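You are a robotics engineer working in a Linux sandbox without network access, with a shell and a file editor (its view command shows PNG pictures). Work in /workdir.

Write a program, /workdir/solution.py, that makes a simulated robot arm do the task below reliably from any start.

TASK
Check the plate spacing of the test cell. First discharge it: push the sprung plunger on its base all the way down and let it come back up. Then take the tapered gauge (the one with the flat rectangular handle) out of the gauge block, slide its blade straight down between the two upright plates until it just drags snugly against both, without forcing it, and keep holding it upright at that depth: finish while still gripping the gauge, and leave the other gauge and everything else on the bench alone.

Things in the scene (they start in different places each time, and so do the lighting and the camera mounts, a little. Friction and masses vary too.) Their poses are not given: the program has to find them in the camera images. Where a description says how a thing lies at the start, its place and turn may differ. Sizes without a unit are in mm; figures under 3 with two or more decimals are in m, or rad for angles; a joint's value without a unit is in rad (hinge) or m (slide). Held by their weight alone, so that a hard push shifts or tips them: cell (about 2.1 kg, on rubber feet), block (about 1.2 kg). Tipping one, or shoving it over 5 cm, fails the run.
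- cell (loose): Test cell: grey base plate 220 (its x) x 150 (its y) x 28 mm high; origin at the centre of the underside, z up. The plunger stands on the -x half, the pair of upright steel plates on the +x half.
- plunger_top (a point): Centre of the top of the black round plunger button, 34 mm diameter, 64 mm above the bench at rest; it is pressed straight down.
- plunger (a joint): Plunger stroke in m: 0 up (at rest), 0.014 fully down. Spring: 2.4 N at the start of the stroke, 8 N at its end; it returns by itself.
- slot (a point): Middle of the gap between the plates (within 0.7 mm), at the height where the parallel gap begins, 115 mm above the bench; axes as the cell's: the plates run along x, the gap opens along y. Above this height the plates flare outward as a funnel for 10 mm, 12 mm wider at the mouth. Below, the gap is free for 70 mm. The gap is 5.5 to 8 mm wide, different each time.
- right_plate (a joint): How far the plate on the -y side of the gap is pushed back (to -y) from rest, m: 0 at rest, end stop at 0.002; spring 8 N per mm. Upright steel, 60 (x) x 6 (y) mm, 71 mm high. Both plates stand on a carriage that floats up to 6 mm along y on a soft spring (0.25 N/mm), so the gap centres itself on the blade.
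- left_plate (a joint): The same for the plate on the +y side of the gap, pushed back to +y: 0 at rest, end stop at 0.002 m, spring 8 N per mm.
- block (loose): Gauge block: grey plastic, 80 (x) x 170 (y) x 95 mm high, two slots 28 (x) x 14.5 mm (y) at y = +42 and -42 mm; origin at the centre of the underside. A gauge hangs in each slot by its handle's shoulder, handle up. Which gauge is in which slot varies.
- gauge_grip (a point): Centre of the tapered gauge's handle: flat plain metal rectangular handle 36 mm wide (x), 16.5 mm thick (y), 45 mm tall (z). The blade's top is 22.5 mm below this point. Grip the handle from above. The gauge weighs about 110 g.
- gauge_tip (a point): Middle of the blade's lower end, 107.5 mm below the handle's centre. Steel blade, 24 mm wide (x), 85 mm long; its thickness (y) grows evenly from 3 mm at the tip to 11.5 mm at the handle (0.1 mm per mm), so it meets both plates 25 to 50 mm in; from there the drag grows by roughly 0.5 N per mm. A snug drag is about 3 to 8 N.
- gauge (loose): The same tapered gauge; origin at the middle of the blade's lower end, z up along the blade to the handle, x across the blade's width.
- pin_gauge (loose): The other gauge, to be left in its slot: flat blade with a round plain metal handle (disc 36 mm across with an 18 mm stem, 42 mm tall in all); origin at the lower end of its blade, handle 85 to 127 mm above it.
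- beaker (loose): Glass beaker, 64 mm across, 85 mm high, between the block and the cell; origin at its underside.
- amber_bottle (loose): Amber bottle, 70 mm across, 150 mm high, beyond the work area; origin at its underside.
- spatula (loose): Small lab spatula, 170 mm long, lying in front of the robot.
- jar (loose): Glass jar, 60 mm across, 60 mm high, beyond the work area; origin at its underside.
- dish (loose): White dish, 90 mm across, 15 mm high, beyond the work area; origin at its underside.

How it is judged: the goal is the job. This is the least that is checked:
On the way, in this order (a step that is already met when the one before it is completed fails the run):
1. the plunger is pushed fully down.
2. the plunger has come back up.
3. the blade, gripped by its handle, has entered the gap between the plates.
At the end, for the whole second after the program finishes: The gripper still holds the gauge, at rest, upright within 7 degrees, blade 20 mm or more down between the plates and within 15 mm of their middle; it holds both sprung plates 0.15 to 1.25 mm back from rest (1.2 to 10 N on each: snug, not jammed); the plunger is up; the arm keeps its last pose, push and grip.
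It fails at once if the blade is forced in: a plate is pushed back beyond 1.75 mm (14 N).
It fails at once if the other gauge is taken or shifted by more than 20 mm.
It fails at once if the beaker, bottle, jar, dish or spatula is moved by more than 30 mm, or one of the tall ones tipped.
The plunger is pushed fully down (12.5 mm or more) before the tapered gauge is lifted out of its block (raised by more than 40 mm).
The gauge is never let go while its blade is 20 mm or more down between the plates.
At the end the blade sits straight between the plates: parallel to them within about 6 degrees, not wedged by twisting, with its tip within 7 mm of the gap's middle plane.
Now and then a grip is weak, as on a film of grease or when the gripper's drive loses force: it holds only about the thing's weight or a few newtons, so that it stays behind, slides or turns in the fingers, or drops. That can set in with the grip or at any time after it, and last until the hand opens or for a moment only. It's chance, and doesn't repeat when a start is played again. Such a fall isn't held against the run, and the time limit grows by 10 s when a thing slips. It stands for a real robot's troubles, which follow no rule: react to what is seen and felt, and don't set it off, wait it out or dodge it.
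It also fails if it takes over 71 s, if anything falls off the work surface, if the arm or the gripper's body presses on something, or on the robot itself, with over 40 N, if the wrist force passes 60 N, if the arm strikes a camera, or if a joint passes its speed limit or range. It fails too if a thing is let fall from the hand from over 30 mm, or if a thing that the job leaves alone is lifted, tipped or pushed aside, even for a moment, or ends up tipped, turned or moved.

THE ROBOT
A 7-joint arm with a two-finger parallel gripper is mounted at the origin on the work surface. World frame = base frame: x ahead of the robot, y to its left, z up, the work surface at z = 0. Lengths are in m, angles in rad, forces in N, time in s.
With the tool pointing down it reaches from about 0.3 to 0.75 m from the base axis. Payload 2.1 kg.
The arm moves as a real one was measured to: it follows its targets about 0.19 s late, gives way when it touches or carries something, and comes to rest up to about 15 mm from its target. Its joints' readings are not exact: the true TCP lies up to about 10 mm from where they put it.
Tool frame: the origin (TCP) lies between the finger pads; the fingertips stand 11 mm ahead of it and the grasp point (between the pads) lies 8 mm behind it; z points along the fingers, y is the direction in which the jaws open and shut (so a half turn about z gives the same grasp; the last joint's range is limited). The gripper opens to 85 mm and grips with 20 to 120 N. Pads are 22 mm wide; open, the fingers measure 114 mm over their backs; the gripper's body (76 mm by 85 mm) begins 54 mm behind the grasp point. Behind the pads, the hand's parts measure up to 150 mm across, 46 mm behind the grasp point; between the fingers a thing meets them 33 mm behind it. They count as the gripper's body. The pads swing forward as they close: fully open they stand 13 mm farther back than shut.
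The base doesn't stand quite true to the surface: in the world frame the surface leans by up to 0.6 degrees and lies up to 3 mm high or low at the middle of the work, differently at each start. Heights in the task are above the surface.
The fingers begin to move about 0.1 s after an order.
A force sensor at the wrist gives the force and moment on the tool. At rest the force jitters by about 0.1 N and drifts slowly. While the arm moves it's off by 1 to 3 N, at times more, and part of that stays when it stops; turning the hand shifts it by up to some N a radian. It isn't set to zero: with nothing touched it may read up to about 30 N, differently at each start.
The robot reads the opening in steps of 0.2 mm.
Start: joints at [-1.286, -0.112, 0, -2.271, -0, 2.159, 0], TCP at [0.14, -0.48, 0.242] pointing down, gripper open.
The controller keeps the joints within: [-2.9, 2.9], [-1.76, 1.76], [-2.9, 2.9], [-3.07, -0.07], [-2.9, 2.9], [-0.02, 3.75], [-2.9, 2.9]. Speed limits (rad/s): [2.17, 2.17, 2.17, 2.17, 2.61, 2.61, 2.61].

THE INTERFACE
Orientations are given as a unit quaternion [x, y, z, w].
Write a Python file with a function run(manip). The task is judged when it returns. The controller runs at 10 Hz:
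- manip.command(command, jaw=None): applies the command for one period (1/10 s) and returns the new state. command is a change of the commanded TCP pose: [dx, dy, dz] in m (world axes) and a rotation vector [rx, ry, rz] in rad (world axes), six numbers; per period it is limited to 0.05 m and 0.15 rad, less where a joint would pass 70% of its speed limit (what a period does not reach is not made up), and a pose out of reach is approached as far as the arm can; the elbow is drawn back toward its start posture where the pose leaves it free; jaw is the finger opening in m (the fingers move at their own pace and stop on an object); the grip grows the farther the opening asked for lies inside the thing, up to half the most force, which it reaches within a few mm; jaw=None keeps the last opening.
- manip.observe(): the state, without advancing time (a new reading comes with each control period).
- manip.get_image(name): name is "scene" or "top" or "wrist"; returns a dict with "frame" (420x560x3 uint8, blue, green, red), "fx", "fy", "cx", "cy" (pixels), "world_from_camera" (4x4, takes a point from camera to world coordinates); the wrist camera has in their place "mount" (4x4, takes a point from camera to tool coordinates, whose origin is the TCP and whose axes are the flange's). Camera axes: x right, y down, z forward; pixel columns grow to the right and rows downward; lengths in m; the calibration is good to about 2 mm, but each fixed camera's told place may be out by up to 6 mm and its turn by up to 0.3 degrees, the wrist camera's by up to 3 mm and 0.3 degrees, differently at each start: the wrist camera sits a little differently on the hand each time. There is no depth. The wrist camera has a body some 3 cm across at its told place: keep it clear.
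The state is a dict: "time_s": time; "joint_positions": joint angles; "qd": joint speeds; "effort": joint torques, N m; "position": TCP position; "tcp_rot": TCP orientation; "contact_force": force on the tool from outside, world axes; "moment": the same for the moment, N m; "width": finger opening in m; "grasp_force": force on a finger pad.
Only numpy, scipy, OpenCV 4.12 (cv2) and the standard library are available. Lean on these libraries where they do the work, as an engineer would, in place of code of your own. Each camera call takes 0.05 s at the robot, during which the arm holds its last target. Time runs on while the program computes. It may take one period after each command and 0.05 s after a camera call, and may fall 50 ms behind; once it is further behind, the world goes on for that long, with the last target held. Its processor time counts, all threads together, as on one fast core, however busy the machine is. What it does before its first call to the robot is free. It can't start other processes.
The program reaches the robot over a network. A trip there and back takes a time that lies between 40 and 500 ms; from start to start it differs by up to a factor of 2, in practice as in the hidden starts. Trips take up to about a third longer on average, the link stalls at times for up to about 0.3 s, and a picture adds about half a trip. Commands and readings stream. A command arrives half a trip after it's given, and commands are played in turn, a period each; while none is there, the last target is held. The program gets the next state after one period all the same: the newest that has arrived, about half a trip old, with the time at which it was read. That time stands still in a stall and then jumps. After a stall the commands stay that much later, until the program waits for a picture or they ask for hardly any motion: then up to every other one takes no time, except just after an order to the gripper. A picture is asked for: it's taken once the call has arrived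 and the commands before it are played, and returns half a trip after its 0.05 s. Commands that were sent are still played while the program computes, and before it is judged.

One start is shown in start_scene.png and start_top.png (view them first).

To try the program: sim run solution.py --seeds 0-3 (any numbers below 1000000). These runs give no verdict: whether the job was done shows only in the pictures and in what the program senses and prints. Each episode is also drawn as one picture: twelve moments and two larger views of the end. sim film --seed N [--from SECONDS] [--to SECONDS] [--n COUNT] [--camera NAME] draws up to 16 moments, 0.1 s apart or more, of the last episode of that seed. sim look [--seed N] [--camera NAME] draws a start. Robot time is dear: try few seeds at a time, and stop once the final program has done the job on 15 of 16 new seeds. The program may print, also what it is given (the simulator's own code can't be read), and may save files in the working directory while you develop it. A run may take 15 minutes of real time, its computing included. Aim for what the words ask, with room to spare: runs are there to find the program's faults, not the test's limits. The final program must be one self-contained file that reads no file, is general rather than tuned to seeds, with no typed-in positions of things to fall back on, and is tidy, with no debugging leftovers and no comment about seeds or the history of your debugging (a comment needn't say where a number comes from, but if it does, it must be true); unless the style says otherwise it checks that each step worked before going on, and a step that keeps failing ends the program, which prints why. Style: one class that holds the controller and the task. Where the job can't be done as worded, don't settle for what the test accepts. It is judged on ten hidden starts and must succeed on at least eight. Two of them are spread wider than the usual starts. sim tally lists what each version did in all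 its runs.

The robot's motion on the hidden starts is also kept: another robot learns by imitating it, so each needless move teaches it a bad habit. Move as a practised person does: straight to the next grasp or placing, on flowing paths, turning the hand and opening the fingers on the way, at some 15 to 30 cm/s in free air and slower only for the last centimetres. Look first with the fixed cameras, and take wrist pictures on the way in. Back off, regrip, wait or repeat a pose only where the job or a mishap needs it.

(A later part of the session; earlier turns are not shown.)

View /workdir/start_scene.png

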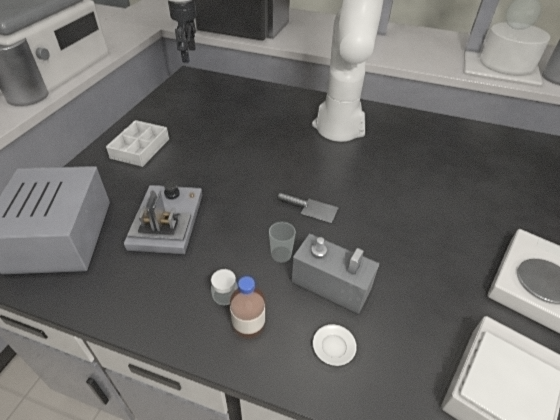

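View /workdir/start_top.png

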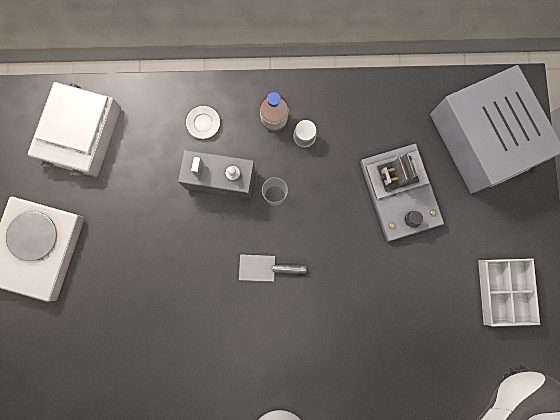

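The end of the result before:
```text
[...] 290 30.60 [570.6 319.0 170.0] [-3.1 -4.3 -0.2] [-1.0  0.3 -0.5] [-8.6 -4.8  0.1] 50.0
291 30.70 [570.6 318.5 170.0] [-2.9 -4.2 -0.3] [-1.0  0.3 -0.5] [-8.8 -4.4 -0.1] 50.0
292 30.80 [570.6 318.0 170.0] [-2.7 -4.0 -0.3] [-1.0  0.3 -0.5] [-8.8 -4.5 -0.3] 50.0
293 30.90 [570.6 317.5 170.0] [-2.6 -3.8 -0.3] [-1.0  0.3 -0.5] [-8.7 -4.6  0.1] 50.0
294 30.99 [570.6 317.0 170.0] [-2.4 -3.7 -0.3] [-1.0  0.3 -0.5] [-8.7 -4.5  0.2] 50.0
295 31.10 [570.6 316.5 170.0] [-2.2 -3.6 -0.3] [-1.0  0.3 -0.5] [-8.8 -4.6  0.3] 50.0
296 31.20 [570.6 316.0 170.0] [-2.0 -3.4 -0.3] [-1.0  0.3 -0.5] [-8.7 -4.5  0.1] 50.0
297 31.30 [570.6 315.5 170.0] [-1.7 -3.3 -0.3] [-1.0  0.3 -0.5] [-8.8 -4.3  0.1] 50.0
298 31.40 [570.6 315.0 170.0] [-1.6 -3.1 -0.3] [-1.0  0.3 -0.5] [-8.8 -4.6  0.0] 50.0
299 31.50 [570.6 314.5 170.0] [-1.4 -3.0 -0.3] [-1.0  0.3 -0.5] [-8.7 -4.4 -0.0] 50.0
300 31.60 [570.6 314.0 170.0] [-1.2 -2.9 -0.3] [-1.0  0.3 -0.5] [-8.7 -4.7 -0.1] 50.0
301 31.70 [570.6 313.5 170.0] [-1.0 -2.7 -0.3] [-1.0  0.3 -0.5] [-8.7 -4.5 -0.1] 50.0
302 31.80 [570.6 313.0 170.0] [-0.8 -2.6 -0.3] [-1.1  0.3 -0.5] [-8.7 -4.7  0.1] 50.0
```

```bash
cd /workdir; python3 -c "
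import cv2,numpy as np,pickle
print([round(pickle.load(open(f'data/s{i}.pkl','rb'))['state']['time_s'],2) for i in range(24)])
log,pics=pickle.load(open('data/ex1.pkl','rb'))
w=[p[1]['frame'] for p in pics if p[0]=='wrist']
z=lambda a:cv2.resize(a,None,fx=3,fy=3,interpolation=cv2.INTER_CUBIC)
cv2.imwrite('m0.png',np.hstack([z(w[4][:400,120:410]),z(w[5][:400,10:300])]))
cv2.imwrite('m1.png',z(w[6][:340,40:480]))
"
```

View /workdir/m0.png

View /workdir/m1.png

```text
[0.32, 0.38, 0.32, 0.39, 0.33, 0.35, 0.38, 0.34, 0.36, 0.33, 0.33, 0.33, 0.31, 0.33, 0.33, 0.33, 0.39, 0.32, 0.36, 0.34, 0.33, 0.33, 0.39, 0.36]
```

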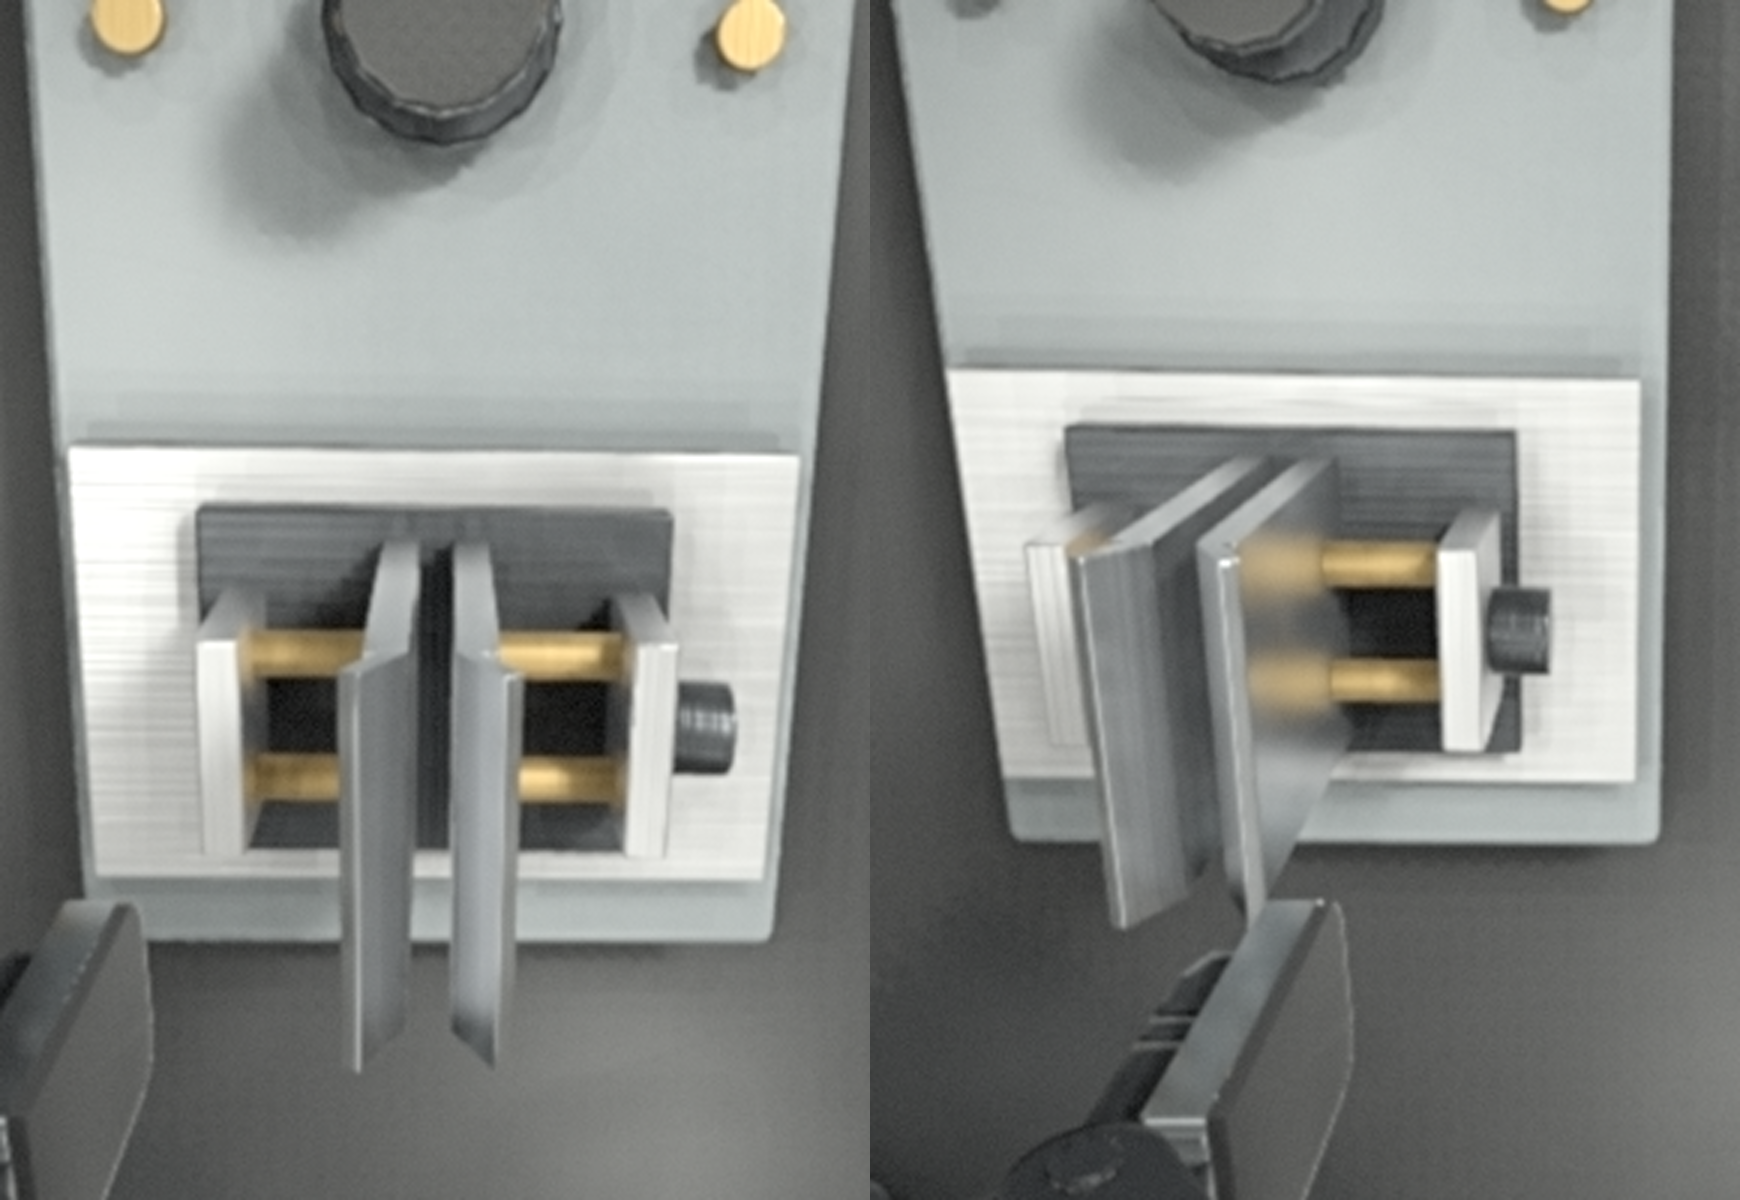

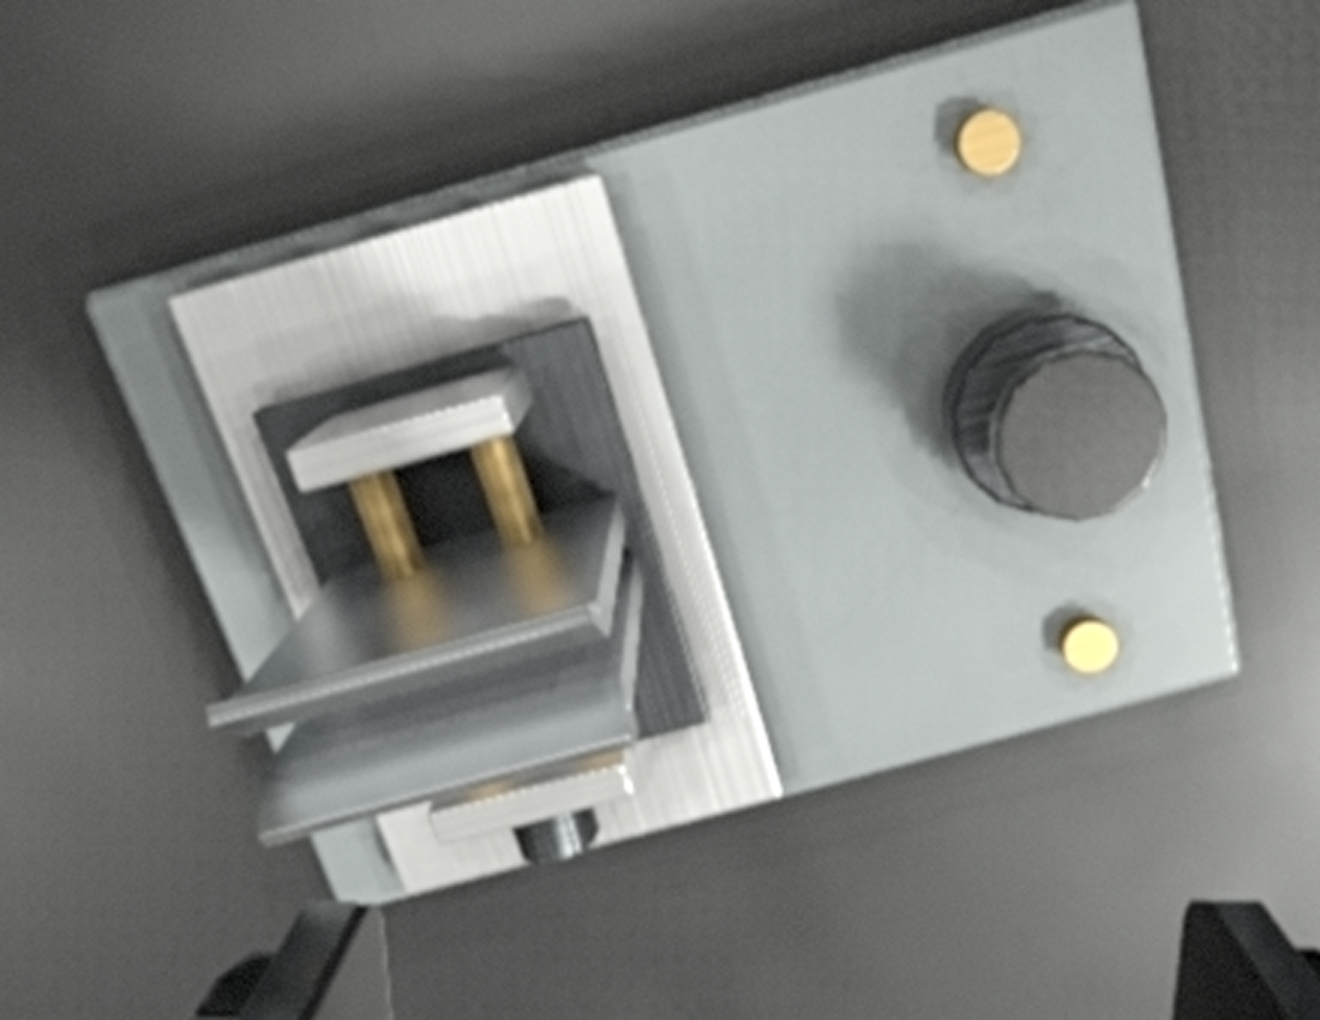

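```bash
cd /workdir; cat > ba.py <<'E'
import cv2,numpy as np,pickle
from scipy.optimize import least_squares
from scipy.spatial.transform import Rotation as R
log,pics=pickle.load(open('data/ex1.pkl','rb'))
W=[p for p in pics if p[0]=='wrist']
P=dict(sx0=0,sx1=95,sy=70,sz=36,cx0=15,cx1=85,cy=45,cz=44,px0=28,px1=72,pyi=35,pyo=43,pz=85,bx=-80,by=55,bz=33,kx=-70,ky=0,lx=50,ly=11,ly0=0)
N=list(P)
def pt(n,p):
    k,s=n[:-1],(1 if n[-1]=='+' else -1)
    return dict(bf=(110,75*s,28),bn=(-110,75*s,28),sn=(p['sx0'],s*p['sy'],p['sz']),sf=(p['sx1'],s*p['sy'],p['sz']),cn=(p['cx0'],s*p['cy'],p['cz']),cf=(p['cx1'],s*p['cy'],p['cz']),
     pon=(p['px0'],s*p['pyo'],p['pz']),pin=(p['px0'],s*p['pyi'],p['pz']),pof=(p['px1'],s*p['pyo'],p['pz']),sc=(p['bx'],s*p['by'],p['bz']),k=(p['kx'],p['ky'],64),ln=(p['lx']-30,p['ly0']+s*p['ly'],125),lf=(p['lx']+30,p['ly0']+s*p['ly'],125))[k]
O={4:(120,3,{'bf-':(85,940),'bf+':(772,942),'sn-':(70,447),'sn+':(799,456),'sf-':(97,877),'sf+':(762,879),'cn-':(198,508),'cn+':(671,512),'pon-':(197,642),'pin-':(238,642),'pof-':(204,854),'pin+':(636,644),'pon+':(677,644),'pof+':(664,856),'sc-':(128,17),'sc+':(750,34),'ln-':(349,673),'lf-':(353,1072),'ln+':(511,676),'lf+':(497,1066)}),
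5:(10-290,3,{'bf-':(1012,841),'bf+':(1660,843),'sn+':(1639,380),'sf+':(1635,781),'sn-':(947,370),'cn-':(1067,427),'cn+':(1517,432),'cf+':(1520,751),'pin+':(1438,549),'pon+':(1478,549),'pof+':(1482,750),'pon-':(1028,545),'ln-':(1078,560),'lf-':(1120,928),'ln+':(1228,562)}),
6:(40,3,{'bf-':(87,295),'bn-':(1134,0),'bn+':(1240,673),'sn-':(598,176),'sf-':(169,299),'sn+':(781,796),'sf+':(408,893),'cn-':(587,319),'cf-':(255,413),'cn+':(705,721),'pon-':(502,394),'pin-':(510,431),'pof-':(288,453),'sc-':(989,143),'sc+':(1089,645),'k+':(1081,435),'ln-':(596,608),'lf-':(209,715),'ln+':(632,738),'lf+':(262,838)}),
0:(0,1,{'bn-':(160,153),'bn+':(385,153),'sc-':(190,207),'sc+':(355,207),'k+':(272,220),'sn-':(174,309),'sn+':(372,309)})}
def res(x):
    p=dict(zip(N,x)); r=[]
    for j,(i,(off,z,o)) in enumerate(O.items()):
        _,c,a,s=W[i]; q=x[len(N)+6*j:][:6]
        T=np.eye(4);T[:3,:3]=R.from_quat(s['tcp_rot']).as_matrix();T[:3,3]=s['position'];T=np.linalg.inv(T@c['mount'])
        for n,(u,v) in o.items():
            X=R.from_euler('xyz',q[3:]).apply(pt(n,p))+q[:3]; X=T[:3,:3]@X/1e3+T[:3,3]
            r+=[c['fx']*X[0]/X[2]+c['cx']-((u+.5)/z-.5+off),c['fy']*X[1]/X[2]+c['cy']-((v+.5)/z-.5)]
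        r+=list((q[3:5]-x[len(N)+3:][:2])*200)
    return np.array(r)
x=np.r_[list(P.values()),[470,-280,0,0,0,-.37]*4]
s=least_squares(res,x,loss='soft_l1'); np.set_printoptions(precision=2,suppress=True,linewidth=150)
print({k:round(float(v),1) for k,v in zip(N,s.x)}); q=s.x[len(N):].reshape(4,6); q[:,3:]*=57.3; print(q); print(s.fun)
E
python3 ba.py
```

```text
{'sx0': 1.2, 'sx1': 91.0, 'sy': 70.1, 'sz': 36.1, 'cx0': 11.6, 'cx1': 81.1, 'cy': 44.9, 'cz': 42.6, 'px0': 27.5, 'px1': 66.6, 'pyi': 33.4, 'pyo': 40.3, 'pz': 77.3, 'bx': -74.8, 'by': 55.5, 'bz': 34.7, 'kx': -74.6, 'ky': -0.8, 'lx': 47.7, 'ly': 10.8, 'ly0': -1.1}
[[ 470.39 -295.39    5.18   -1.42   -1.84  -21.79]
 [ 471.41 -296.13    6.52   -1.38   -1.87  -21.72]
 [ 470.82 -294.9     5.3    -1.24   -2.03  -22.06]
 [ 470.82 -295.47    7.44   -1.39   -1.82  -22.07]]
[ 0.79  0.38  0.06 -0.53 -0.22 -0.29  0.02  0.3  -0.25  0.22  1.03 -0.24  0.41 -0.03  0.72  0.66 -0.37 -0.41 -0.17 -0.29  0.1   0.56 -0.51  0.18
 -0.69  0.29 -0.48  0.15  0.1  -0.04  0.28  0.21 -0.2  -0.05 -0.46 -1.05 -0.19 -0.64  1.18  0.69  0.    0.   -1.09  0.03 -0.75 -0.58  0.53  0.
  0.85 -0.16  0.24 -0.01  0.12  0.18 -0.14  0.43  0.85 -0.17  0.21  0.19 -0.44  0.3   0.09 -0.33 -0.42  0.26 -0.04  0.12  0.09 -0.29 -0.15 -0.11
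  0.16 -0.11 -1.02  0.83  0.25 -1.44 -0.18 -0.13  1.4  -0.11 -0.03  0.28 -0.4  -0.95 -0.09  0.14  0.36  0.1  -0.08  0.21  1.21 -0.53 -0.46 -0.47
  0.97 -0.34  0.32 -0.26  0.33  0.67 -0.5   0.69 -0.07  0.2  -2.1   0.96  0.17  0.21 -0.45 -0.25  0.22 -0.22  0.63 -0.67 -0.23 -0.23  0.1   0.27
  0.24 -0.28  0.34 -0.39 -0.19 -0.13  0.59  1.22 -1.16  0.01  0.11  0.07]
```

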